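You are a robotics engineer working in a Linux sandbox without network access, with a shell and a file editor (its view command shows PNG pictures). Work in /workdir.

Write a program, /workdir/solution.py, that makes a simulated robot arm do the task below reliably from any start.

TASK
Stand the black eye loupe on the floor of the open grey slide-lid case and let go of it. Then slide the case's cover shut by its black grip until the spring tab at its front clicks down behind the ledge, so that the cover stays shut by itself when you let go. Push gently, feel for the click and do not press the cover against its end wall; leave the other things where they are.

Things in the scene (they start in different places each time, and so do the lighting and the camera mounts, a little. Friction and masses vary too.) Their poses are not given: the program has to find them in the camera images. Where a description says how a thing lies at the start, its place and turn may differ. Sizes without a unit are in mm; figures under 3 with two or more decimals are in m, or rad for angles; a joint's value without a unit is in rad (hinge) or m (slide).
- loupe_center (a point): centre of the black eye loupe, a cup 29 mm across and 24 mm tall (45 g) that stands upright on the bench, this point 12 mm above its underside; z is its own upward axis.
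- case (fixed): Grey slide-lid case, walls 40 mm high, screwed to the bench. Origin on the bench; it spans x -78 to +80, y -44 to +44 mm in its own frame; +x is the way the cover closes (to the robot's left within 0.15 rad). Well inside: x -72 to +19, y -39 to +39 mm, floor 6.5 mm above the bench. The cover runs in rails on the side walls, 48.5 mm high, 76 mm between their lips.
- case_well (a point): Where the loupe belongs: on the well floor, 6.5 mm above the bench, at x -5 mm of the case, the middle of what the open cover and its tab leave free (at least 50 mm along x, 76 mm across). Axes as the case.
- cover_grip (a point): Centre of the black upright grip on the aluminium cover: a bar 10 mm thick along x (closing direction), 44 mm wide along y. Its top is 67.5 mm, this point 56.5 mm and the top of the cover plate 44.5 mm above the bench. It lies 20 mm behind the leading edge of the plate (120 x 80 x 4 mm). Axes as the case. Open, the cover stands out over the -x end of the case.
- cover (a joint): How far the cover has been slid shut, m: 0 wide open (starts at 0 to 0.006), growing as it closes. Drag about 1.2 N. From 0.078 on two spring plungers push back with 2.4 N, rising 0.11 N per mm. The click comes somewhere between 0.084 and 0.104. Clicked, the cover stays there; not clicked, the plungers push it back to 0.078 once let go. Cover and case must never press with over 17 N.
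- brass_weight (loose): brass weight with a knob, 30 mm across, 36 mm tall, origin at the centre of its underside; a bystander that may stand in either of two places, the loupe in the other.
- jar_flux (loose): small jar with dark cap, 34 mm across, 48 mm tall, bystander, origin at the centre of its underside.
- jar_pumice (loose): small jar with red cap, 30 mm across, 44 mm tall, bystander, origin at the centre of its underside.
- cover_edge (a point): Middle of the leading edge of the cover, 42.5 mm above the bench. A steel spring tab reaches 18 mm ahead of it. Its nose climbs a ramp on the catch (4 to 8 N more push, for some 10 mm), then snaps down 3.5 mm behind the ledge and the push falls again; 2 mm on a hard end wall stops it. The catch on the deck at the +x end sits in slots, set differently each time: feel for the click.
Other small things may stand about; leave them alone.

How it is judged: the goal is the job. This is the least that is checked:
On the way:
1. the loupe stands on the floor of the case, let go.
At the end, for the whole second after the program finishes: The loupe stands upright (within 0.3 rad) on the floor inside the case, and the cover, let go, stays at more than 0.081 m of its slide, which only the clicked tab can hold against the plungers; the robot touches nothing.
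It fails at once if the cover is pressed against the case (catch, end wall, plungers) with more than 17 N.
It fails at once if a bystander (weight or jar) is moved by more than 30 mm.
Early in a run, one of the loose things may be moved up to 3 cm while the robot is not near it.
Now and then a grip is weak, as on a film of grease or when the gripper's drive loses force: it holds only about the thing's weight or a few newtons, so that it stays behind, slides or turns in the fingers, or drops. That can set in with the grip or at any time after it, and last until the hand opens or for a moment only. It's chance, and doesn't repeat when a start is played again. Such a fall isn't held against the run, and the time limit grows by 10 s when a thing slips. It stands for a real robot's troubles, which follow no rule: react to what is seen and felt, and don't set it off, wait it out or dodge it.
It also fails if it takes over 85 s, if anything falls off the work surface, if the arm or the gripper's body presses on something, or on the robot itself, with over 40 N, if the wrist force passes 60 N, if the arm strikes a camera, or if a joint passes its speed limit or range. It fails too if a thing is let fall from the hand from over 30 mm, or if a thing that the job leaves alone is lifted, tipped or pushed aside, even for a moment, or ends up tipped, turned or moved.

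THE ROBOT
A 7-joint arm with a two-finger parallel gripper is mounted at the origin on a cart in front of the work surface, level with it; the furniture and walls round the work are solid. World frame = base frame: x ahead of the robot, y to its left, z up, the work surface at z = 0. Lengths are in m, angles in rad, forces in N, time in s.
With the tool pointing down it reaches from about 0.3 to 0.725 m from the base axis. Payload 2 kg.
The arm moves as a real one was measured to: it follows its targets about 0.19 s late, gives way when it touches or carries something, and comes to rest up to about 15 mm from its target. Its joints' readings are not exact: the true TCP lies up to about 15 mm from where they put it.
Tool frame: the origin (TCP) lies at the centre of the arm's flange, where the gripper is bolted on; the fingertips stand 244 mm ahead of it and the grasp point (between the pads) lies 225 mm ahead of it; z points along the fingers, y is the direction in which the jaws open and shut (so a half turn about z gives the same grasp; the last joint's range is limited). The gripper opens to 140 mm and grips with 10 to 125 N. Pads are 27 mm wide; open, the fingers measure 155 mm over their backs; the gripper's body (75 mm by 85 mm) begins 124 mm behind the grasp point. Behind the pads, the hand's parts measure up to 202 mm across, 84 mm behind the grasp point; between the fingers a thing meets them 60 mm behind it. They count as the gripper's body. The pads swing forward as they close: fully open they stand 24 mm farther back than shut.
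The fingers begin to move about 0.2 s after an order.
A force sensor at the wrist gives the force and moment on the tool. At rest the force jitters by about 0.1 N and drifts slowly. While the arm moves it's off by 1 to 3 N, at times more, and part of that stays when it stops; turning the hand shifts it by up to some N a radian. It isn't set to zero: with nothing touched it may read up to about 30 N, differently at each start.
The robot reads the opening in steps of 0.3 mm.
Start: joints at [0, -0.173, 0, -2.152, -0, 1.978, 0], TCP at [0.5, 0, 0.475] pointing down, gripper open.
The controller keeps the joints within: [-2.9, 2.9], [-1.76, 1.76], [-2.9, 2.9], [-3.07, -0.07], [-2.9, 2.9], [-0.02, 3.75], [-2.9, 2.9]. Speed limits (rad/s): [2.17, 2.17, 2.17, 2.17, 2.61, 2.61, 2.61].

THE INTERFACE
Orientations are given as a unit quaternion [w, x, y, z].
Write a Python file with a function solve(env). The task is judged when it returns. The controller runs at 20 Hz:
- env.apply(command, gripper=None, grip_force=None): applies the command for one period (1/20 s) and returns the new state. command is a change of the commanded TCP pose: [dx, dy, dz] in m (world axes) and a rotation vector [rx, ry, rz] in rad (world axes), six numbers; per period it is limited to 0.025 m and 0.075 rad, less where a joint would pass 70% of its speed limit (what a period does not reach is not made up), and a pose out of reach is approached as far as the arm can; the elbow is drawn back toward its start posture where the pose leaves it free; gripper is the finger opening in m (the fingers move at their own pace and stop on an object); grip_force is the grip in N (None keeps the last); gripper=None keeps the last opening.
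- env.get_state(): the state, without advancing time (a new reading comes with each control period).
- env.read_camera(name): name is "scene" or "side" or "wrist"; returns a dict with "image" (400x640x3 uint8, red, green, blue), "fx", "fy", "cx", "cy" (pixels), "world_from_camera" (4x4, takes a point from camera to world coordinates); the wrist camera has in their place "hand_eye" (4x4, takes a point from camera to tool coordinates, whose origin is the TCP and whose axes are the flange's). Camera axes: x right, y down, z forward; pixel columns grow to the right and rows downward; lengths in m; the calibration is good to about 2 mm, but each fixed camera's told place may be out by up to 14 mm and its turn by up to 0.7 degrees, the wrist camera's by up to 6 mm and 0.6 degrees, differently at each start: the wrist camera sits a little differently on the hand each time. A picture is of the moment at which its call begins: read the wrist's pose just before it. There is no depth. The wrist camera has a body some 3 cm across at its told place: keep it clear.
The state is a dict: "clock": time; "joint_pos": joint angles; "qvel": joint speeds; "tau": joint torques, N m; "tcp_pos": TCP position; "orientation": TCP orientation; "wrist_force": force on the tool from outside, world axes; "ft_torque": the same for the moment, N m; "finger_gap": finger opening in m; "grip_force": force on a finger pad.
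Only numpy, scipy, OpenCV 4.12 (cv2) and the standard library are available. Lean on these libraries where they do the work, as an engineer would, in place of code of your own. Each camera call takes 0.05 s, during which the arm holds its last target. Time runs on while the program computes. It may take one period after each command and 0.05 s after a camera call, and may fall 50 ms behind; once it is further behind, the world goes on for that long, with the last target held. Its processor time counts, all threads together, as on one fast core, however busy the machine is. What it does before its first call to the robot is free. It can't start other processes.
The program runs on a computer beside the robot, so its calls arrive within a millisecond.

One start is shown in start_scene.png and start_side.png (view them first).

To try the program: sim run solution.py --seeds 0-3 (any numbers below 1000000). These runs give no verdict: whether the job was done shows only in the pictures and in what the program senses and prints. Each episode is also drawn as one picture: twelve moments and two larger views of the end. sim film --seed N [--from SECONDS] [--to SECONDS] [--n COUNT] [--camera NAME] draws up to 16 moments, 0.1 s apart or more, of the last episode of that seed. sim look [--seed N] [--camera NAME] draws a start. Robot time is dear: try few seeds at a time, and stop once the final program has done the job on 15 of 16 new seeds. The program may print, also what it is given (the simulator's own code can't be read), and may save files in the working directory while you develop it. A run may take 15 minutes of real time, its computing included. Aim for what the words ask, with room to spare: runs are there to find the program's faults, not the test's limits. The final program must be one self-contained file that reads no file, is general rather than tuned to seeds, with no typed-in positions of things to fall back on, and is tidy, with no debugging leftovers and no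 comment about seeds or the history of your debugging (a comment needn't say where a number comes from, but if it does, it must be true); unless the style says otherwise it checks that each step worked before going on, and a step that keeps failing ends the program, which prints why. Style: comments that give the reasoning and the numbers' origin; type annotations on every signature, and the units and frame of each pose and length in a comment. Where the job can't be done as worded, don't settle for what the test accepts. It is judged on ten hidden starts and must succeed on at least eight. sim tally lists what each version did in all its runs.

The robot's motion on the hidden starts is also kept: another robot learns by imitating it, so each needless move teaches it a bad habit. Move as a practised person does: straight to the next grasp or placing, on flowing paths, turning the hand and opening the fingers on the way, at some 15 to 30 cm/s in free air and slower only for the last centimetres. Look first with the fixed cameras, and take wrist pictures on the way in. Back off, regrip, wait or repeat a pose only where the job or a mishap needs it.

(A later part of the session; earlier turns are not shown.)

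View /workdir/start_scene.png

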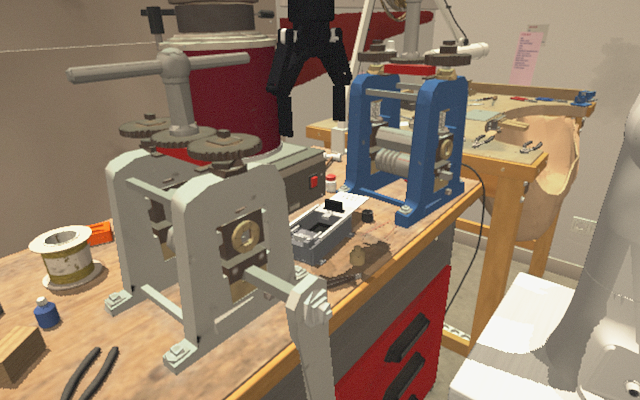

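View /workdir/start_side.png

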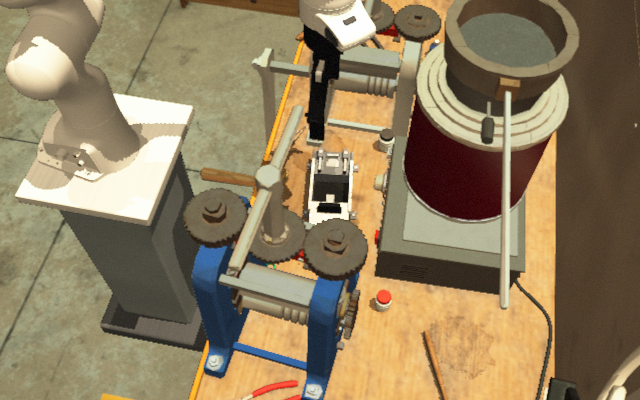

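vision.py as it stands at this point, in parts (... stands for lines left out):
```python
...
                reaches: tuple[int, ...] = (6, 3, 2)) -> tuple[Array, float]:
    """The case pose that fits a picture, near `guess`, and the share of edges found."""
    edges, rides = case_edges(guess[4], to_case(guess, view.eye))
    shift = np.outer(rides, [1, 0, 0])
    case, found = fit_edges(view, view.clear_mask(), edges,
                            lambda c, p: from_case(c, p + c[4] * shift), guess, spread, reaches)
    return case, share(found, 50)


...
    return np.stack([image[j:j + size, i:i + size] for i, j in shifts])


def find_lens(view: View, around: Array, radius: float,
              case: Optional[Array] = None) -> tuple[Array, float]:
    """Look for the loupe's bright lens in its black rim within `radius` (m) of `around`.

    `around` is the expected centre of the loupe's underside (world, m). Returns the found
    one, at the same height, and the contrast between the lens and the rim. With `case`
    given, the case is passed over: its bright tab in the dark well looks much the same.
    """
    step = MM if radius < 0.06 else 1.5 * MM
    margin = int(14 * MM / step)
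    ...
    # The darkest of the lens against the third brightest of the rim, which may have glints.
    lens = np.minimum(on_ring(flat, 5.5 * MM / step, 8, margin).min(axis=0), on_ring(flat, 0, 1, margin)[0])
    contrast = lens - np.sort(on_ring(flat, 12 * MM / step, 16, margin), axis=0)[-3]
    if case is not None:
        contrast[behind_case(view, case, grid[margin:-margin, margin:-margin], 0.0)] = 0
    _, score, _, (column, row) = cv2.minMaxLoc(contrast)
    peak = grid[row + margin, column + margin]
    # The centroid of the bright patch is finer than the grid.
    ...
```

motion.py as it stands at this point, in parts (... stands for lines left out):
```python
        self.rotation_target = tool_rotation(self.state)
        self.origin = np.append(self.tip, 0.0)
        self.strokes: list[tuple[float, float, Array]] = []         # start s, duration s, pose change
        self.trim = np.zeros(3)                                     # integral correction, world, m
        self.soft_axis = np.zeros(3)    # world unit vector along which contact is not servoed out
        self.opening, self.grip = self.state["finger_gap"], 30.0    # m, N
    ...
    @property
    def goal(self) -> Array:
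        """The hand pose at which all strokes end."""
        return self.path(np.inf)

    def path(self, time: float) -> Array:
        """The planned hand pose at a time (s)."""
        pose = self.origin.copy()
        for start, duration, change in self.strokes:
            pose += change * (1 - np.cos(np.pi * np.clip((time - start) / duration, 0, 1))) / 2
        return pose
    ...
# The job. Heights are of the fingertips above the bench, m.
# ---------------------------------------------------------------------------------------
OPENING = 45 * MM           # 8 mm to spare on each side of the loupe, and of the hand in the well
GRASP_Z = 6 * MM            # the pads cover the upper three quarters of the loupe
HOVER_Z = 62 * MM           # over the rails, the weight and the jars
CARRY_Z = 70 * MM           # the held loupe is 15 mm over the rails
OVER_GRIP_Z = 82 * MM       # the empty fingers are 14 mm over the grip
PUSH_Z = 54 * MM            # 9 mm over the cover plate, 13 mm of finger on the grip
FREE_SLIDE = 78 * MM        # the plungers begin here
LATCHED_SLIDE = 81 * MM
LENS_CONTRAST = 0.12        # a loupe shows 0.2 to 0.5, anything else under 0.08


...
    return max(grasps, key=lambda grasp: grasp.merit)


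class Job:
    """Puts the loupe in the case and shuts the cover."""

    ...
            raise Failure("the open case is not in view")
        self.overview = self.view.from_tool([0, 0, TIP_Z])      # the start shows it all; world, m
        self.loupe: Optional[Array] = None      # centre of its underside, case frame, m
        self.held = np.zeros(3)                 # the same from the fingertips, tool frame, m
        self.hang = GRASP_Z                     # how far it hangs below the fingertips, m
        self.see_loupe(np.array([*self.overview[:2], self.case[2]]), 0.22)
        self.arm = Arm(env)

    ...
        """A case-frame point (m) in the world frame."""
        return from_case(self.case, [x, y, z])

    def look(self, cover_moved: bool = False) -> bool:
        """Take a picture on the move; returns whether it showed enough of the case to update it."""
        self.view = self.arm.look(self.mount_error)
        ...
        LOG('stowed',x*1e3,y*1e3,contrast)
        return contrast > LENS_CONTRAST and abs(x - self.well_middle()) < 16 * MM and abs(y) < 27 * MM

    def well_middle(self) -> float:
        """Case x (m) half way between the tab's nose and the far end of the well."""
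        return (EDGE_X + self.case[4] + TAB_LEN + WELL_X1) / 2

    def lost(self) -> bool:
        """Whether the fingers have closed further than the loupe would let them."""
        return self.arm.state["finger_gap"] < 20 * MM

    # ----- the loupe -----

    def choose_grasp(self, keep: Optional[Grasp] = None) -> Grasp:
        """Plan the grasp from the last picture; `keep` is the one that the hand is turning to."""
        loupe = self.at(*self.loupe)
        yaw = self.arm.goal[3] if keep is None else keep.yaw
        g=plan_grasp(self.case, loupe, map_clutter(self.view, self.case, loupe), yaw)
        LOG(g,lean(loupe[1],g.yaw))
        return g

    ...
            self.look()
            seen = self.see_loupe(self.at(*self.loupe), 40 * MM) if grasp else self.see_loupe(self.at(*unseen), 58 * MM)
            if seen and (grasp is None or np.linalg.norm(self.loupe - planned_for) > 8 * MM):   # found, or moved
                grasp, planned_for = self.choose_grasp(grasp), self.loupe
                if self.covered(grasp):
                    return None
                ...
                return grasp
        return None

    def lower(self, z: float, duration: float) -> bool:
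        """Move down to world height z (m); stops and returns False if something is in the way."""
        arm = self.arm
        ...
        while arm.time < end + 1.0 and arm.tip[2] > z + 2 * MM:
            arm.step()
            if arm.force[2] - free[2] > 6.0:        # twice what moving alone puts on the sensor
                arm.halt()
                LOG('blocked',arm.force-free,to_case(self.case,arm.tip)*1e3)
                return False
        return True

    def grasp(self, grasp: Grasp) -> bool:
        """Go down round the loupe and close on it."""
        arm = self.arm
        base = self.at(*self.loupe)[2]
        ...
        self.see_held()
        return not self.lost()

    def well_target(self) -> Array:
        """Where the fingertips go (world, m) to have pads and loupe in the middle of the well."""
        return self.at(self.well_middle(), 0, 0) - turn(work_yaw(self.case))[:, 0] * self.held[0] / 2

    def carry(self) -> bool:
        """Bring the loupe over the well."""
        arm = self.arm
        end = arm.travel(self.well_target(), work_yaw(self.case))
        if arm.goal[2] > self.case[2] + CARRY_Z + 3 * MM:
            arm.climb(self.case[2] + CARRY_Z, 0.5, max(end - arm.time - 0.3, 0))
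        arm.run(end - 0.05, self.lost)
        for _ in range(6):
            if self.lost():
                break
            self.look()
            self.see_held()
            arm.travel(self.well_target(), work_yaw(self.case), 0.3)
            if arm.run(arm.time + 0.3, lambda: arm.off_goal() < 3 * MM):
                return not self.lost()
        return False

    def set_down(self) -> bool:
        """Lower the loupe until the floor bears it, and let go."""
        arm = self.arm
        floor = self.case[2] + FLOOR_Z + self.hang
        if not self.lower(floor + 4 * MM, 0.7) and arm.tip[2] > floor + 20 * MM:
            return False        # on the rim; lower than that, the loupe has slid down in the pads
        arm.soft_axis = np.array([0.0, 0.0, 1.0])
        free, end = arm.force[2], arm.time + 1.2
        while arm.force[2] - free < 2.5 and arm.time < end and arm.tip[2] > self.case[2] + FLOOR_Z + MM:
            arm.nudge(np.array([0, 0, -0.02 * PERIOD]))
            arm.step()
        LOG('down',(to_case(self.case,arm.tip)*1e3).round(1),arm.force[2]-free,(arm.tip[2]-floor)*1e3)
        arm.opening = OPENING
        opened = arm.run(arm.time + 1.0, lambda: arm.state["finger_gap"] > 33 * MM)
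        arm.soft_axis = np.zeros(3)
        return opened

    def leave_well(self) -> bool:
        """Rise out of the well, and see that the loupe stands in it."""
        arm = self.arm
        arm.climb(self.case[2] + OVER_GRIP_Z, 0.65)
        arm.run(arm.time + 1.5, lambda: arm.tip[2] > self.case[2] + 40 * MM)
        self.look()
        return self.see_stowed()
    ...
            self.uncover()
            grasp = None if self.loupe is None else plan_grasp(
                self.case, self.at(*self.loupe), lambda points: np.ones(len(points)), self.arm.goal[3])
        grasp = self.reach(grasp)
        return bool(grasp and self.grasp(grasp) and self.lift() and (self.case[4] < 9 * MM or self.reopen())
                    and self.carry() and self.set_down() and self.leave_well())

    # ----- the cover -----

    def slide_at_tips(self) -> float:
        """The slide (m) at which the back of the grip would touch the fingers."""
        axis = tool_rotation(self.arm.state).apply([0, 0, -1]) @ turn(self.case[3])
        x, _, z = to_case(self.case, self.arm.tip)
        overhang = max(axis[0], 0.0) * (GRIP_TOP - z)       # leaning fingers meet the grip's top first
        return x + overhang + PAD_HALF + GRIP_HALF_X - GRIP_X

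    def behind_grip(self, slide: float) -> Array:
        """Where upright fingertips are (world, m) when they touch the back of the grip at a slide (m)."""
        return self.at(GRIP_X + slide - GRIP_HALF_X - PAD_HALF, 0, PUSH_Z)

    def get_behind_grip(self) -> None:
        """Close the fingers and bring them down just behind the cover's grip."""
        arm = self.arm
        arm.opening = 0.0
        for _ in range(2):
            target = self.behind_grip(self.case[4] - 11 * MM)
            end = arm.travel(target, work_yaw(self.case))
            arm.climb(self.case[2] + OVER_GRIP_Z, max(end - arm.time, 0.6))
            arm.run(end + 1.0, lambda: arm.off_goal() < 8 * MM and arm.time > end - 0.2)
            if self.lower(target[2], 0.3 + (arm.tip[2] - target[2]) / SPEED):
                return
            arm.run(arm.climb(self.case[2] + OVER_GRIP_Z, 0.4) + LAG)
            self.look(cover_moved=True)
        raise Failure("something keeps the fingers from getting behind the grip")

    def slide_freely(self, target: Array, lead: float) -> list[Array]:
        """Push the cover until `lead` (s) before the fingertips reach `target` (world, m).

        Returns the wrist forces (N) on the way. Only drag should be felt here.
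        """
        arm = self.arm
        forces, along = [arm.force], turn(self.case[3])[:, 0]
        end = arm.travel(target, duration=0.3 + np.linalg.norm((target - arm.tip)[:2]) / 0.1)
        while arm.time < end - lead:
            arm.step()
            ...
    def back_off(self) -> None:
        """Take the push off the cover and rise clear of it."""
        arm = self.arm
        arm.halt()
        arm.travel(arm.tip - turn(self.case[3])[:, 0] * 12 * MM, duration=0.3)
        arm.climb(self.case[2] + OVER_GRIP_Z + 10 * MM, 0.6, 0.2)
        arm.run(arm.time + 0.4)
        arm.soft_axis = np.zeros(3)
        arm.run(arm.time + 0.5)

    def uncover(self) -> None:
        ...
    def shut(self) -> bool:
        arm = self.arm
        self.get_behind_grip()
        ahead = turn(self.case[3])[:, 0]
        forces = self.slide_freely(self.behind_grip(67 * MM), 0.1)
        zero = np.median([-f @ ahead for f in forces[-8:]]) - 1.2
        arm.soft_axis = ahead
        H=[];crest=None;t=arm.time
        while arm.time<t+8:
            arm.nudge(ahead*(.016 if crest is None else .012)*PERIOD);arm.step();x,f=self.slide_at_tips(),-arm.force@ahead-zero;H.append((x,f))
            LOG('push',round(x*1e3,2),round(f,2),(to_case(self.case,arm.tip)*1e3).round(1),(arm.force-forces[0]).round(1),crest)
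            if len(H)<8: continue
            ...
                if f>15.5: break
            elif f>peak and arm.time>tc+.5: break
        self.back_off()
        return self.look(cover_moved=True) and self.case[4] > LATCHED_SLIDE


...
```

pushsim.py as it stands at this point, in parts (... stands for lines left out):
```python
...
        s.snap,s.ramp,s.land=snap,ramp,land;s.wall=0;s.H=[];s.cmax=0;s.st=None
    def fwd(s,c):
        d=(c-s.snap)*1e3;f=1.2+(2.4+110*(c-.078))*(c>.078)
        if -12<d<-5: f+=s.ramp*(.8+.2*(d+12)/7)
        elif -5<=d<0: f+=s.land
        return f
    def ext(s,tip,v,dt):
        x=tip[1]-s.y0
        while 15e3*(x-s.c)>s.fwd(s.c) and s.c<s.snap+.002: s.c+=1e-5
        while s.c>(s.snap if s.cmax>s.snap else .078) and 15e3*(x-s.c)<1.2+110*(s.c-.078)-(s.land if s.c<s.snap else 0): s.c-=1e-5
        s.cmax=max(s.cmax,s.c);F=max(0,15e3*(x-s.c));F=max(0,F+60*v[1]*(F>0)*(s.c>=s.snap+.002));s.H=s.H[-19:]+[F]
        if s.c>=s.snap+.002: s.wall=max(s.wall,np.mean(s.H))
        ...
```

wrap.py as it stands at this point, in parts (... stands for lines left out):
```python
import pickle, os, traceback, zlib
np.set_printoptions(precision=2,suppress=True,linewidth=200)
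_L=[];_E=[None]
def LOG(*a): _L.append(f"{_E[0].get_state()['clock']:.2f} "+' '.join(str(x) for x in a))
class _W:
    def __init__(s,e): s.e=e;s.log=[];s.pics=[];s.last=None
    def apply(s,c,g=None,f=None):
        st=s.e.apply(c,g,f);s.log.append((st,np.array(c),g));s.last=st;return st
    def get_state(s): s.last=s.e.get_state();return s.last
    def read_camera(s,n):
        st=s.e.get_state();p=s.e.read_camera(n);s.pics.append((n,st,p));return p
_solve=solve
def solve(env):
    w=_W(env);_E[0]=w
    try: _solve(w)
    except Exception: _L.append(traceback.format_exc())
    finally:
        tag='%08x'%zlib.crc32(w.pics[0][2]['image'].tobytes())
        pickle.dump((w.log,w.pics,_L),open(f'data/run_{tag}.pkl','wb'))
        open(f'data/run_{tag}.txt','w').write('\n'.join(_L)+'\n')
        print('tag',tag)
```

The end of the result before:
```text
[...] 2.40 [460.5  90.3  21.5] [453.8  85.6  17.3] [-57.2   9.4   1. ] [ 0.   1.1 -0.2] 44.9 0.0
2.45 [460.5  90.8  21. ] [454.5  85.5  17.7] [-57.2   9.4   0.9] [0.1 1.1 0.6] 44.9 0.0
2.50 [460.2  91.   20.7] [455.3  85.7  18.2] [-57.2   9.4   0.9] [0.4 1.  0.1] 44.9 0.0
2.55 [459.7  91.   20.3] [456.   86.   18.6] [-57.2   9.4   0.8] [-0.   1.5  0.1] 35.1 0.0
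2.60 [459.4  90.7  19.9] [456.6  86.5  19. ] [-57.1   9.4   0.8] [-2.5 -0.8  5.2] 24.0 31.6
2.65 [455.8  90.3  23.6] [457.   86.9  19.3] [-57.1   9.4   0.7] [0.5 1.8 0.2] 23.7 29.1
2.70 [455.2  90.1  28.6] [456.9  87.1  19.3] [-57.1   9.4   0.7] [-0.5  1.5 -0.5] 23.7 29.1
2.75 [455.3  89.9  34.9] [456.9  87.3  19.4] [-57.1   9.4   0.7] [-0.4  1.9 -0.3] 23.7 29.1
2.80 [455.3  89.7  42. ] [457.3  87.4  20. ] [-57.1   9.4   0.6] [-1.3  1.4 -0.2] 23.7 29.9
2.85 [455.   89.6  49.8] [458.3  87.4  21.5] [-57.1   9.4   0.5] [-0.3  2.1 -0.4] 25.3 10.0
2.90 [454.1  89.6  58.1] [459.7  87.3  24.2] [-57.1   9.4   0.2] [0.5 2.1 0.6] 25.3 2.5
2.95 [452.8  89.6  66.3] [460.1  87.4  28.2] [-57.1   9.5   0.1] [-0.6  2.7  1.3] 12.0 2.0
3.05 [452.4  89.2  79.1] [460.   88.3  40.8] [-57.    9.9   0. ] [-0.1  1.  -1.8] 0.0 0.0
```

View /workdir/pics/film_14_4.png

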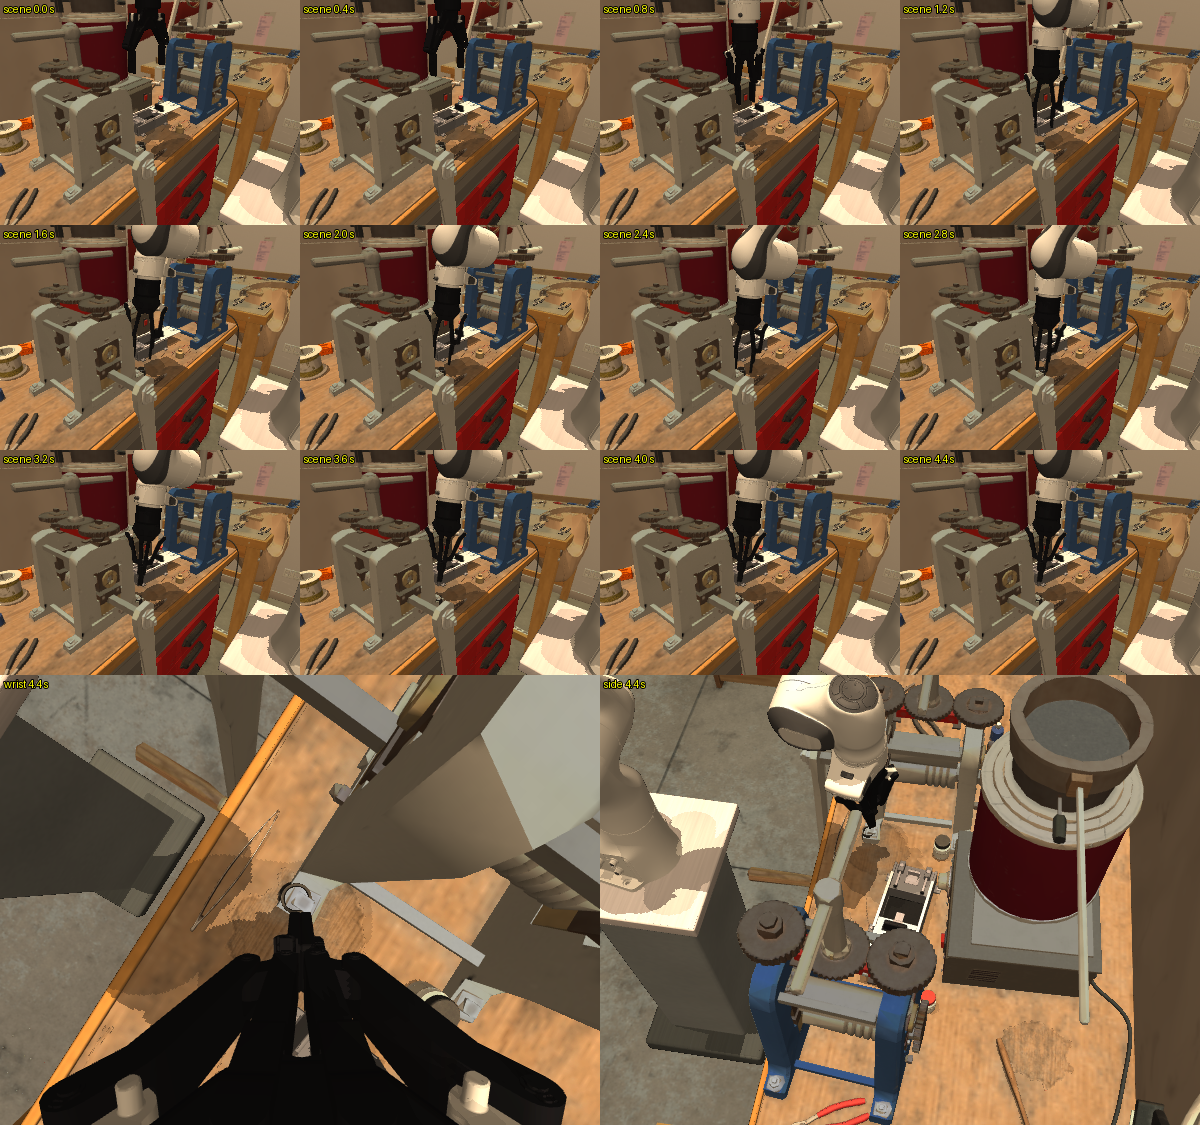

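```bash
cd /workdir; sim film --seed 4 --from 2.4 --to 3.3 --n 9 --camera wrist
```

```bash
cd /workdir; python3 - <<'E'
import pickle,cv2,numpy as np
ims=[]
for s,ks in ((4,(6,7)),(3,(8,9,10)),(6,(7,))):
    pics=pickle.load(open(f'data/run_{s}.pkl','rb'))[1]
    for k in ks: ims.append(cv2.resize((255*(pics[k][2]['image'][160:280,260:380,::-1]/255)**.6).astype(np.uint8),None,fx=5,fy=5,interpolation=cv2.INTER_CUBIC))
cv2.imwrite('a.png',np.vstack([np.hstack(ims[:3]),np.hstack(ims[3:])]))
E
cp $(ls -t pics/part* | head -1) b.png
```

View /workdir/a.png

View /workdir/b.png

```text
picture: /workdir/pics/part_1_4.png
```

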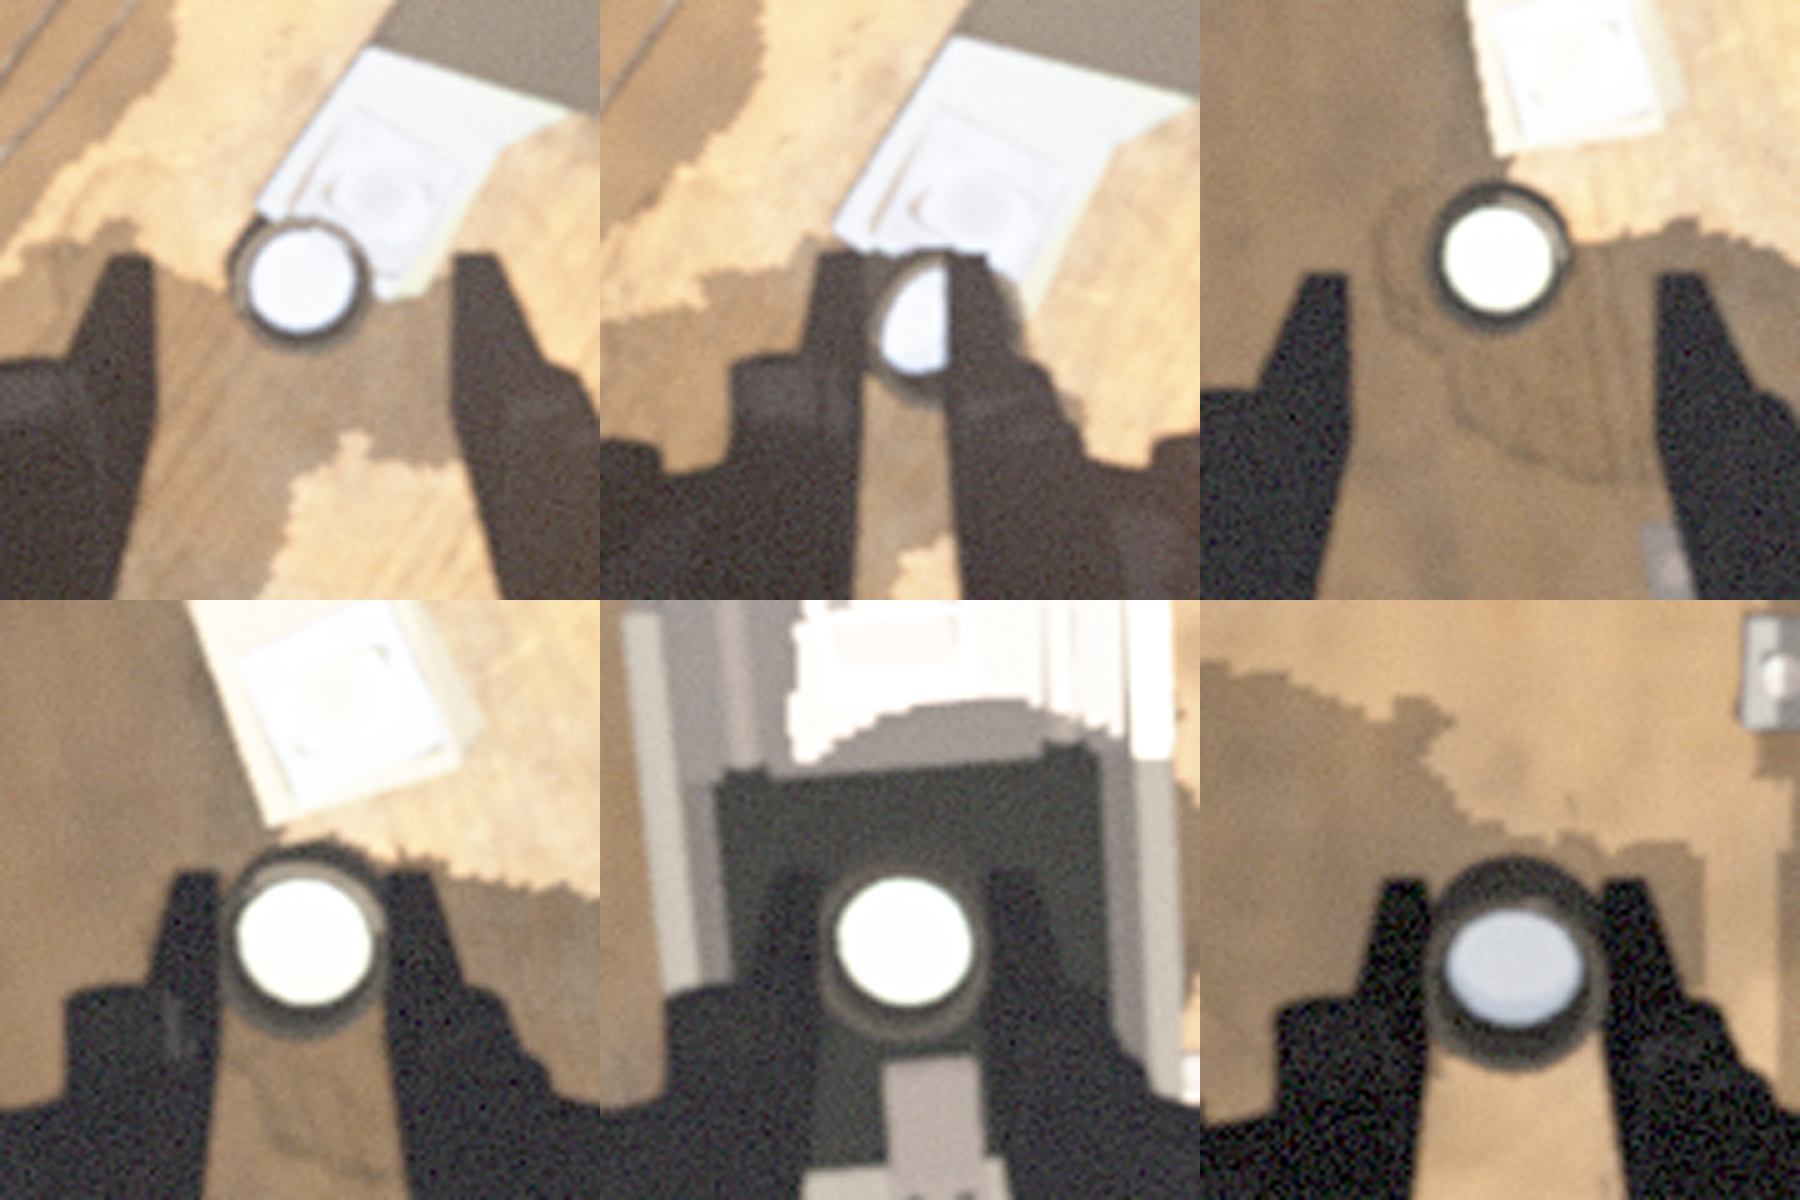

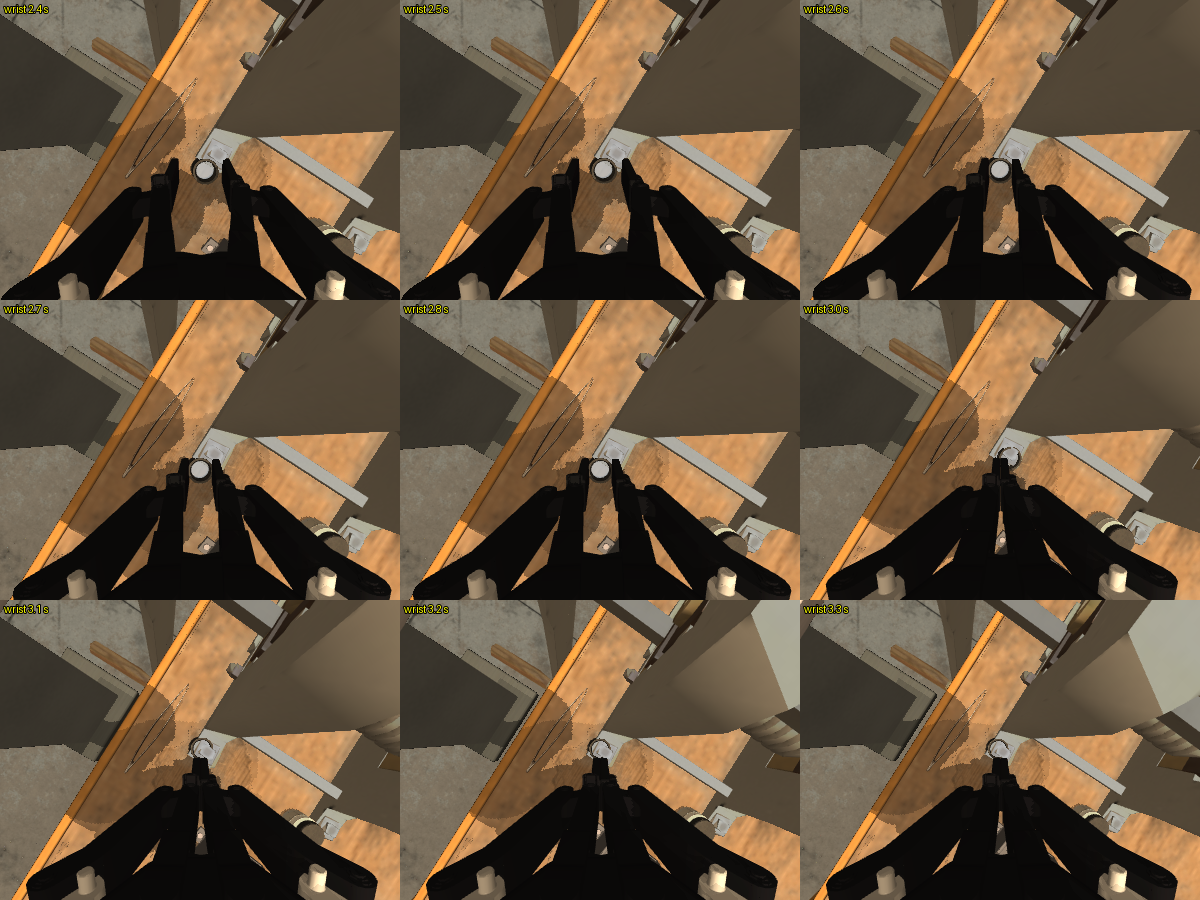

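```bash
cd /workdir; python3 - <<'E'
s=open('vision.py').read()
a=s.index("    shift = np.outer(rides");b=s.index("    return case, share(found, 50)")
s=s[:a]+'''    # Blur makes the case look too near: by 4 mm from the start pose, and not at all from
    # 0.28 m, as touching the floor shows.
    sight = view.eye - guess[:3]
    too_near = 0.025 * max(sight[2] - 0.28, 0.0) * sight / sight[2]
    shift = np.outer(rides, [1, 0, 0])
    case, found = fit_edges(view, view.clear_mask(), edges,
                            lambda c, p: from_case(c, p + c[4] * shift) + too_near, guess, spread, reaches)
'''+s[b:]
s=s.replace('''def find_lens(view: View, around: Array, radius: float,
              case: Optional[Array] = None) -> tuple[Array, float]:''','''def find_lens(view: View, around: Array, radius: float,
              skip: Optional[Callable[[Array], Array]] = None) -> tuple[Array, float]:''')
s=s.replace('''the lens and the rim. With `case`
    given, the case is passed over: its bright tab in the dark well looks much the same.
''','''the lens and the rim. `skip` says
    which lens positions (world, m) to pass over: the bright tab in the dark well looks alike.
''')
s=s.replace('''    if case is not None:
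        contrast[behind_case(view, case, grid[margin:-margin, margin:-margin], 0.0)] = 0
''','''    if skip is not None:
        contrast[skip(grid[margin:-margin, margin:-margin])] = 0
''')
open('vision.py','w').write(s)

s=open('motion.py').read()
s=s.replace('''        self.trim = np.zeros(3) ''','''        self.creep_start, self.creep_velocity = 0.0, np.zeros(4)    # s; world, m/s
        self.trim = np.zeros(3) ''')
s=s.replace('''        return self.path(np.inf)
''','''        return self.origin + sum(change for _, _, change in self.strokes)
''')
s=s.replace('''        pose = self.origin.copy()
''','''        pose = self.origin + self.creep_velocity * max(time - self.creep_start, 0.0)
''')
a=s.index("    def halt(");b=s.index("    def step(")
s=s[:a]+'''    def creep(self, velocity: Array, jump: Any = 0.0) -> None:
        """Go on at a steady velocity (world, m/s), after shifting the path at once by `jump` (m)."""
        self.origin += self.creep_velocity * (self.time - self.creep_start)
        self.origin[:3] += jump
        self.creep_start, self.creep_velocity = self.time, np.append(velocity, 0.0)

    def halt(self) -> None:
        """Stop creeping and drop what is left of the strokes."""
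        self.origin, self.strokes, self.creep_velocity = self.path(self.time), [], np.zeros(4)

'''+s[b:]

s=s.replace('''FREE_SLIDE = 78''','''CLOSED_ON_LOUPE = 17 * MM   # well under its width, yet short of flicking it away if it slips out
FREE_SLIDE = 78''').replace("GRASP_Z = 6 * MM ","GRASP_Z = 5 * MM ")
s=s.replace('''class Job:''','''def plain_push(slide: float) -> float:
    """The push (N) that drag and plungers alone call for at a slide (m)."""
    return DRAG + (2.4 + 110 * (slide - FREE_SLIDE) if slide > FREE_SLIDE - MM else 0.0)


def push_to_click(arm: Arm, ahead: Array, feel: Callable[[], tuple[float, float]], wary: bool) -> bool:
    """Push the cover on along `ahead` (world unit vector); returns whether the click was felt.

    feel() gives the slide (m) and the push (N). As recorded, the push steps up at the ramp,
    falls by 2 to 4 N at its crest 6.5 mm on, and falls to plain_push() at the click 4.3 mm
    after that; the wall follows 2.3 mm later. The arm is a soft spring and answers 0.1 s
    late, so it has to ease off at the crest to come to rest short of the wall.
    `wary` is for a second try: it waits for the travel, whatever the push seems to do.
    """
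    arm.soft_axis = ahead
    arm.creep(ahead * 0.025)
    slides, pushes = (list(values) for values in zip(*[feel()] * 5))
    climbing, crest, crest_push, crest_time, end = False, None, 0.0, 0.0, arm.time + 9.0
    while arm.time < end:
        arm.step()
        slide, push = feel()
        advance, level = slide - slides[-1], np.mean(pushes[-4:])
        slides.append(slide)
        pushes.append(push)
        LOG('push',round(slide*1e3,2),round(push,2),climbing,crest)
        if min(pushes[-2:]) > MOST_PUSH or slide > 110 * MM:
            return False
        if crest is not None:
            fallen = advance > 0.25 * MM and push < plain_push(slide) + 1.0 and slide > crest + 3.8 * MM
            if (fallen and not wary) or (slide > crest + 5.8 * MM and push < crest_push - 1.5):
                return True
            if min(pushes[-2:]) > crest_push + 1.0 and slide - slides[-5] < 0.4 * MM:
                return False                                    # something hard: go no further
        if not climbing and min(pushes[-2:]) > plain_push(slide) + 2.5:
            climbing = True
            arm.creep(ahead * 0.014)
        elif (climbing and arm.time > crest_time + 0.5 and level > plain_push(slide) + 2.5
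              and (level - push > 1.8 or advance > 1.3 * MM)):
            crest, crest_push, crest_time = slides[-2], level, arm.time
            # The later the crest is noticed, the faster the hand is already going.
            arm.creep(ahead * 0.010, -ahead * np.clip(5 * MM + 5 * advance, 8 * MM, 13 * MM))
    return False


class Job:''')
s=s.replace('''LATCHED_SLIDE = 81 * MM
''','''LATCHED_SLIDE = 81 * MM     # only the clicked tab holds the cover beyond this
DRAG = 1.2                  # N
MOST_PUSH = 15.5            # N: the latest, stiffest catch needs 14.5, and 17 is the limit
''')
s=s.replace('''        self.hang = GRASP_Z                     # how far it hangs below the fingertips, m
''','''        self.hang = GRASP_Z                     # how far it hangs below the fingertips, m
''')
a=s.index("    def look(self, cover_moved");b=s.index("    def well_middle")
s=s[:a]+'''    def look(self) -> None:
        """Take a picture on the move, and update the case pose if enough of the case shows."""
        self.view = self.arm.look(self.mount_error)
        case, fit = refine_case(self.view, self.case, np.array([2 * MM, 2 * MM, 1.5 * MM, 0.01, 0.3 * MM]))
        LOG('look',(case*1e3).round(1),round(fit,2),'tip',(to_case(case,self.arm.tip)*1e3).round(1))
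        if fit > 0.55:
            self.case = case
        self.arm.step()

    def see_slide(self) -> bool:
        """Take a picture and update the cover's slide; returns whether its grip was made out."""
        self.view = self.arm.look(self.mount_error)
        slide, contrast = find_slide(self.view, self.case)
        LOG('slide',slide,round(contrast,2))
        if contrast > 0.08:
            self.case[4] = slide
        return contrast > 0.08

    def see_loupe(self, around: Array, radius: float) -> bool:
        """Update the loupe's place on the bench from the last picture, within `radius` of a
        world point (m)."""
        view = self.view
        place, contrast = find_lens(view, np.append(around[:2], self.case[2]), radius,
                                    lambda points: behind_case(view, self.case, points, 0.0))
        lens = view.project(place + [0, 0, LENS_Z] + ring(7 * MM, 8))[None]
        seen = contrast > LENS_CONTRAST and sample(view.clear_mask(), lens).min() > 0.5
        LOG('loupe',(to_case(self.case,place)*1e3).round(1),round(contrast,2),seen)
        if seen:
            self.loupe = to_case(self.case, place)
        return bool(seen)

    def see_held(self) -> bool:
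        """Update where the loupe's lens sits in the fingers from the last picture."""
        tips = self.view.from_tool([0, 0, TIP_Z])
        place, contrast = find_lens(self.view, tips - [0, 0, self.hang], 15 * MM)
        if contrast > LENS_CONTRAST:
            self.held = (place + [0, 0, LENS_Z] - tips) @ self.view.tool
        LOG('held',self.held*1e3,round(contrast,2),self.view.gap,self.arm.state['grip_force'])
        return contrast > LENS_CONTRAST

    def see_stowed(self) -> bool:
        """Whether the last picture shows the loupe standing on the floor of the well."""
        def outside(points: Array) -> Array:
            at_rim = to_case(self.case, along_sight(self.view, points, self.case[2] + COVER_Z))
            return ((box_distance(to_case(self.case, points), CASE_X0, WELL_X1, LIP_Y) > -10 * MM)
                    | (box_distance(at_rim, CASE_X0, EDGE_X + self.case[4] + TAB_LEN, TAB_HALF) < 2 * MM))

        place, contrast = find_lens(self.view, self.at(self.well_middle() - 5 * MM, 0, FLOOR_Z), 30 * MM, outside)
        LOG('stowed',to_case(self.case, place)*1e3,contrast)
        return contrast > LENS_CONTRAST

'''+s[b:]
s=s.replace("self.see_loupe(np.array([*self.overview[:2], self.case[2]]), 0.22)","self.see_loupe(self.overview, 0.22)")
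s=s.replace("# the same from the fingertips, tool frame, m","# its lens from the fingertips, tool frame, m")
s=s.replace('''        return self.arm.state["finger_gap"] < 20 * MM
''','''        return self.arm.state["finger_gap"] < CLOSED_ON_LOUPE + 3 * MM

    def slack(self) -> bool:
        """Whether the pads have lost most of their grip."""
        return self.arm.state["grip_force"] < 0.4 * self.arm.grip
''')
s=s.replace('''    def choose_grasp(self, keep: Optional[Grasp] = None) -> Grasp:
        """Plan the grasp from the last picture; `keep` is the one that the hand is turning to."""
        loupe = self.at(*self.loupe)
        yaw = self.arm.goal[3] if keep is None else keep.yaw
        g=plan_grasp(self.case, loupe, map_clutter(self.view, self.case, loupe), yaw)
''','''    def choose_grasp(self) -> Grasp:
        """Plan the grasp from the last picture."""
        loupe = self.at(*self.loupe)
        g=plan_grasp(self.case, loupe, map_clutter(self.view, self.case, loupe), self.arm.goal[3])
''').replace("self.choose_grasp(grasp), self.loupe","self.choose_grasp(), self.loupe")
a=s.index("    def lower(");b=s.index("    def well_target")
s=s[:a]+'''    def lower(self, z: float, duration: float, within: float = 2 * MM) -> bool:
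        """Move down to `within` (m) of world height z (m); False if something is in the way."""
        arm = self.arm
        free, end = arm.force, arm.climb(z, duration)
        while arm.time < end + 1.0 and arm.tip[2] > z + within:
            arm.step()
            if arm.force[2] - free[2] > 6.0:        # twice what moving alone puts on the sensor
                arm.halt()
                arm.climb(arm.tip[2], 0.1)
                LOG('blocked',arm.force-free,to_case(self.case,arm.tip)*1e3)
                return False
        return True

    def grasp(self, grasp: Grasp) -> bool:
        """Go down round the loupe and close on it."""
        arm = self.arm
        dip = 18 * MM * abs(lean(arm.goal[1], grasp.yaw))       # of a leaning pad's lowest corner
        # The fingers answer 0.2 s late, by when the hand has come down the last 6 mm.
        if not self.lower(self.case[2] + GRASP_Z + dip, 0.7, 6 * MM):
            return False
        arm.opening = CLOSED_ON_LOUPE
        arm.run(arm.time + 0.6, lambda: not self.slack())
        self.hang = arm.tip[2] - self.case[2]
        LOG('gripped',arm.state['finger_gap'],arm.state['grip_force'],(to_case(self.case,arm.tip)-self.loupe)*1e3)
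        return not (self.lost() or self.slack()) and arm.state["finger_gap"] < 2 * LOUPE_R + 4 * MM

    def lift(self) -> bool:
        """Raise the loupe, first drawing it away from the case if it stands close beside it.

        Returns False as soon as the grip is felt or seen to fail.
        """
        arm = self.arm
        near = self.at(*self.loupe) + ring(MM, 24)
        distance = case_distance(self.case, near)
        short, delay = LOUPE_R + 6 * MM - distance.mean(), 0.0
        if short > 0:
            arm.stroke([*(near[np.argmax(distance)] - near.mean(axis=0))[:2] * short / MM, 3 * MM, 0], 0.4)
            delay = 0.2
        arm.climb(self.case[2] + (CARRY_Z if self.cover_open() else OVER_GRIP_Z + self.hang), 0.7, delay)
        arm.step()
        self.look()
        self.held = np.zeros(3)
        seen, gripped_at = self.see_held(), self.held
        if arm.run(arm.time + 1.0, lambda: self.slack() or arm.tip[2] > self.case[2] + self.hang + 12 * MM) and self.slack():
            return False
        self.look()
        # The camera looks at the pads askew: sliding down 5 mm shifts the lens by 1.7 mm.
        slid = seen and (not self.see_held() or np.linalg.norm((self.held - gripped_at)[:2]) > 1.7 * MM)
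        return not (slid or self.slack())

    def cover_open(self) -> bool:
        """Whether the cover leaves the hand room enough in the well."""
        return self.case[4] < 10 * MM

'''+s[b:]
a=s.index("    def carry(");b=s.index("    def leave_well")
s=s[:a]+'''    def carry(self) -> bool:
        """Bring the loupe over the well, in a curve round the grip if it starts behind it."""
        arm = self.arm
        x, y, _ = to_case(self.case, arm.goal[:3])
        end = arm.time
        if x < GRIP_X + 20 * MM and abs(y) > GRIP_HALF_Y:
            end = arm.travel(self.at(self.well_middle(), y, 0), work_yaw(self.case))
        delay = 0.4 * (end - arm.time)
        end = max(end, arm.travel(self.well_target(), work_yaw(self.case), None, delay))
        arm.run(end - 0.1, self.lost)
        for _ in range(6):
            if self.lost():
                break
            self.look()
            self.see_held()
            arm.travel(self.well_target(), work_yaw(self.case), 0.3)
            if arm.run(arm.time + 0.3, lambda: arm.off_goal() < 4 * MM):
                return not self.lost()
        return False

    def set_down(self, surface: float) -> bool:
        """Lower the loupe until a surface at a height over the bench (m) bears it, and let go."""
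        arm = self.arm
        base = self.case[2] + surface
        slow_from = base + self.hang + 4 * MM
        if self.lower(min(slow_from, arm.goal[2]), stroke_time(2 * max(arm.tip[2] - slow_from, 0)), 3 * MM):
            free, arm.soft_axis = arm.force[2], np.array([0.0, 0.0, 1.0])
            arm.creep(np.array([0, 0, -0.015]))
            arm.run(arm.time + 1.2, lambda: arm.force[2] - free > 2.5 or arm.tip[2] < base + 2 * MM)
            LOG('down',(to_case(self.case,arm.tip)*1e3).round(1),arm.force[2]-free,(arm.tip[2]-base-self.hang)*1e3)
            arm.halt()
        elif arm.tip[2] > base + LOUPE_H:
            return False        # caught on a rim; any lower, the loupe has only slid in the pads
        arm.opening = OPENING
        arm.run(arm.time + 1.0, lambda: arm.state["finger_gap"] > 33 * MM)
        arm.soft_axis = np.zeros(3)
        return True

'''+s[b:]
a=s.index("        grasp = self.reach(grasp)\n");b=s.index("    # ----- the cover")
s=s[:a]+'''        grasp = self.reach(grasp)
        if grasp is None:
            return False
        if not (self.grasp(grasp) and self.lift()):
            self.arm.halt()
            if self.arm.opening == CLOSED_ON_LOUPE and not self.lost():
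                self.set_down(0.0)
            return False
        if not (self.cover_open() or self.reopen()):
            return False
        for _ in range(3):
            if self.carry() and self.set_down(FLOOR_Z):
                return self.leave_well()
            if self.lost():
                return False
            self.arm.run(self.arm.climb(self.case[2] + CARRY_Z))
        raise Failure("the loupe does not go into the well")

    def recover(self) -> bool:
        """After a mishap, find the loupe again; returns whether it already stands in the well."""
        arm = self.arm
        arm.halt()
        arm.opening = OPENING
        arm.run(arm.time + 0.5, lambda: arm.state["finger_gap"] > 33 * MM)
        arm.run(arm.climb(max(arm.goal[2], self.case[2] + HOVER_Z), 0.6) + LAG)
        self.loupe = None
        for from_above in (False, True):
            if from_above:
                arm.opening = 0.14
                end = arm.climb(self.overview[2])
                arm.run(max(end, arm.travel(self.overview, 0.0, None, 0.3)) + LAG)
                self.see_slide()
            self.look()
            if self.see_stowed():
                return True
            if self.see_loupe(arm.tip, 0.22 if from_above else 58 * MM):
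                break
        return False

'''+s[b:]
s=s.replace("            self.look(cover_moved=True)\n        raise","            self.see_slide()\n        raise")
a=s.index("    def shut(")
s=s[:a]+'''    def shut(self, wary: bool) -> bool:
        """One try at shutting the cover; returns whether it is seen to stay shut."""
        arm = self.arm
        self.get_behind_grip()
        ahead = turn(self.case[3])[:, 0]
        # The earliest ramp begins at a slide of 72 mm. The sensor's offset is read just before.
        if self.case[4] < 50 * MM:
            zero = -np.median(self.slide_freely(self.behind_grip(64 * MM), 0.15)[-8:], axis=0) @ ahead - DRAG
        else:
            arm.run(arm.time + 0.2)
            zero = -arm.force @ ahead
        clicked = push_to_click(arm, ahead, lambda: (self.slide_at_tips(), -arm.force @ ahead - zero), wary)
        self.back_off()
        if not self.see_slide():
            return clicked
        return self.case[4] > LATCHED_SLIDE


def solve(env: Any) -> None:
    """Stow the loupe, then shut the cover; a step that keeps failing ends the program."""
    try:
        job = Job(env)
        if not any(job.stow() or job.recover() for _ in range(5)):
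            raise Failure("five tries did not get the loupe to stand in the well")
        if not any(job.shut(wary=attempt > 0) for attempt in range(3)):
            raise Failure("the cover does not stay shut")
        print("Done: the loupe is in the case and the cover is latched.")
    except Failure as failure:
        print(f"Stopped: {failure}.")
'''
s=s.replace('''        arm.halt()
        arm.travel(arm.tip - turn(self.case[3])[:, 0] * 12 * MM, duration=0.3)
        arm.climb(self.case[2] + OVER_GRIP_Z + 10 * MM, 0.6, 0.2)
        arm.run(arm.time + 0.4)
        arm.soft_axis = np.zeros(3)
        arm.run(arm.time + 0.5)
''','''        ahead = turn(self.case[3])[:, 0]
        arm.halt()
        arm.creep(np.zeros(3), -ahead * max((arm.goal[:3] - arm.tip) @ ahead, 0.0))
        arm.stroke([*(-ahead * 14 * MM), 0], 0.4)
        arm.run(arm.climb(self.case[2] + OVER_GRIP_Z + 10 * MM, 0.6, 0.2) + 0.1)
        arm.soft_axis = np.zeros(3)
''')
open('motion.py','w').write(s)

s=open('pushsim.py').read()
s=s.replace("if -12<d<-5: f+=s.ramp*(.8+.2*(d+12)/7)","if -10.8<d<-4.3: f+=s.ramp*(.9+.1*(d+10.8)/6.5)").replace("-5<=d<0","-4.3<=d<0").replace("s.snap+.002","s.snap+.0023")
s=s[:s.index("def trial")]+'''V=[0]
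def LOG(*a):
    if V[0]: print(*a)
def trial(snap,ramp,land,fm=1,seed=0,wary=False,z=0):
    e=Fake(snap,ramp,land,fm,seed);arm=Arm(e);arm.origin[3]=-1.7;ahead=np.array([0,1.,0]);global lean
    l0=-(tool_rotation(arm.state)*DOWN).as_euler('zxy')[1];lean=lambda y,p:l0
    arm.stroke([0,.034,0,0],.8);arm.run(.65)
    ok=push_to_click(arm,ahead,lambda:(arm.tip[1]-e.y0,-arm.force[1]+z),wary);t=arm.time
    arm.halt();arm.creep(np.zeros(3), -ahead * max((arm.goal[:3] - arm.tip) @ ahead, 0.0));arm.stroke([*(-ahead * 14 * MM), 0], 0.4);arm.run(arm.time+.6)
    return f'snap {snap*1e3:.1f} ramp {ramp:.1f} land {land:.1f} fm {fm:.1f} z {z:.1f}: t={t:.2f} {ok} past snap {(e.cmax-snap)*1e3:.1f} wall {e.wall:.1f}'
def rnd(k):
    g=np.random.default_rng(k);r=g.uniform(4,8);return trial(g.uniform(.084,.104),r,r-g.uniform(2,3),g.uniform(.7,1.3),k,False,g.normal(0,.5))
if __name__=='__main__':
    from multiprocessing import Pool
    print(*Pool(4).map(rnd,range(40)),sep='\\n')
'''
open('pushsim.py','w').write(s)
E
export OMP_NUM_THREADS=1; python3 pushsim.py
```

```text
snap 89.4 ramp 6.5 land 4.5 fm 0.7 z -0.3: t=3.50 True past snap 2.3 wall 11.3
snap 103.0 ramp 6.0 land 3.9 fm 1.3 z 0.5: t=4.50 True past snap 2.3 wall 12.7
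snap 90.0 ramp 5.0 land 2.2 fm 0.8 z 0.9: t=2.60 True past snap 2.3 wall 0.0
snap 88.7 ramp 4.3 land 1.5 fm 1.0 z -0.2: t=3.65 False past snap -3.0 wall 0.0
snap 94.2 ramp 7.8 land 4.8 fm 0.7 z -0.8: t=2.95 True past snap 2.3 wall 12.5
snap 100.2 ramp 7.2 land 4.7 fm 0.9 z 0.6: t=3.25 True past snap 2.3 wall 9.9
snap 90.9 ramp 6.2 land 3.8 fm 0.9 z -0.6: t=3.65 False past snap -5.1 wall 0.0
snap 101.9 ramp 6.5 land 3.7 fm 0.8 z -0.2: t=3.30 True past snap 2.0 wall 0.0
snap 103.7 ramp 5.3 land 3.0 fm 1.2 z -1.2: t=4.55 True past snap 2.3 wall 12.3
snap 89.7 ramp 7.5 land 4.9 fm 1.2 z 0.6: t=2.90 True past snap 2.3 wall 5.7
snap 88.2 ramp 7.8 land 5.0 fm 0.8 z -0.1: t=3.55 True past snap 2.3 wall 13.6
snap 94.0 ramp 4.5 land 1.9 fm 0.7 z -0.1: t=2.75 True past snap 2.3 wall 6.8
snap 102.9 ramp 5.0 land 2.8 fm 0.8 z 0.8: t=3.25 True past snap 1.1 wall 0.0
snap 101.1 ramp 7.5 land 4.6 fm 0.9 z 0.7: t=3.30 True past snap 2.3 wall 11.1
snap 91.2 ramp 7.3 land 4.6 fm 1.2 z -0.2: t=2.95 True past snap 2.3 wall 11.3
snap 100.3 ramp 6.8 land 4.4 fm 0.7 z 0.2: t=3.20 True past snap 2.0 wall 0.0
snap 92.6 ramp 6.3 land 4.2 fm 0.9 z 0.9: t=3.95 True past snap 2.3 wall 12.4
snap 87.2 ramp 7.4 land 4.8 fm 0.9 z -0.9: t=4.65 False past snap 2.3 wall 13.4
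snap 98.3 ramp 5.6 land 3.3 fm 0.7 z 1.0: t=5.10 False past snap 2.3 wall 12.4
snap 102.5 ramp 5.7 land 3.4 fm 0.7 z 0.3: t=3.30 True past snap 2.3 wall 9.7
snap 93.2 ramp 5.1 land 3.0 fm 1.0 z 0.2: t=2.85 True past snap 0.9 wall 0.0
snap 96.1 ramp 7.1 land 4.4 fm 0.8 z -0.0: t=3.00 True past snap 2.3 wall 9.8
snap 88.0 ramp 5.5 land 3.4 fm 1.1 z 0.7: t=3.60 True past snap 2.3 wall 12.6
snap 96.8 ramp 6.8 land 4.6 fm 0.8 z 0.2: t=3.95 True past snap 2.3 wall 14.1
snap 92.1 ramp 5.3 land 2.7 fm 1.0 z -0.2: t=2.75 True past snap 1.4 wall 0.0
snap 84.0 ramp 4.6 land 2.4 fm 0.9 z 0.0: t=3.10 False past snap -5.4 wall 0.0
snap 88.7 ramp 6.0 land 3.9 fm 1.1 z 0.7: t=4.45 False past snap 2.3 wall 9.7
snap 90.3 ramp 6.8 land 4.7 fm 0.9 z 0.4: t=2.75 True past snap 2.0 wall 0.0
snap 101.7 ramp 7.4 land 4.6 fm 0.7 z 0.1: t=3.35 True past snap 2.3 wall 13.2
snap 94.1 ramp 4.2 land 1.7 fm 0.9 z 0.0: t=4.00 True past snap 0.8 wall 0.0
snap 92.6 ramp 4.9 land 2.9 fm 1.1 z -0.1: t=2.80 True past snap 1.8 wall 0.0
snap 85.4 ramp 7.6 land 4.9 fm 1.0 z 0.4: t=2.70 True past snap 2.3 wall 11.0
snap 95.4 ramp 4.6 land 2.3 fm 0.9 z -0.3: t=3.85 False past snap -3.3 wall 0.0
snap 95.4 ramp 5.8 land 2.9 fm 0.9 z -0.8: t=4.20 True past snap 1.2 wall 0.0
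snap 101.4 ramp 4.0 land 1.8 fm 1.1 z 0.3: t=4.35 True past snap 1.2 wall 0.0
snap 93.2 ramp 5.4 land 2.4 fm 1.3 z 0.7: t=2.85 True past snap 1.7 wall 0.0
snap 92.0 ramp 4.7 land 1.8 fm 0.9 z 0.6: t=2.70 True past snap 2.3 wall 8.3
snap 97.2 ramp 6.8 land 4.7 fm 1.1 z 0.5: t=4.05 True past snap 2.3 wall 14.7
snap 89.0 ramp 5.9 land 3.2 fm 1.1 z 0.1: t=2.65 True past snap 2.3 wall 11.1
snap 94.8 ramp 6.0 land 3.9 fm 0.9 z -0.6: t=2.90 True past snap 2.3 wall 11.4
```

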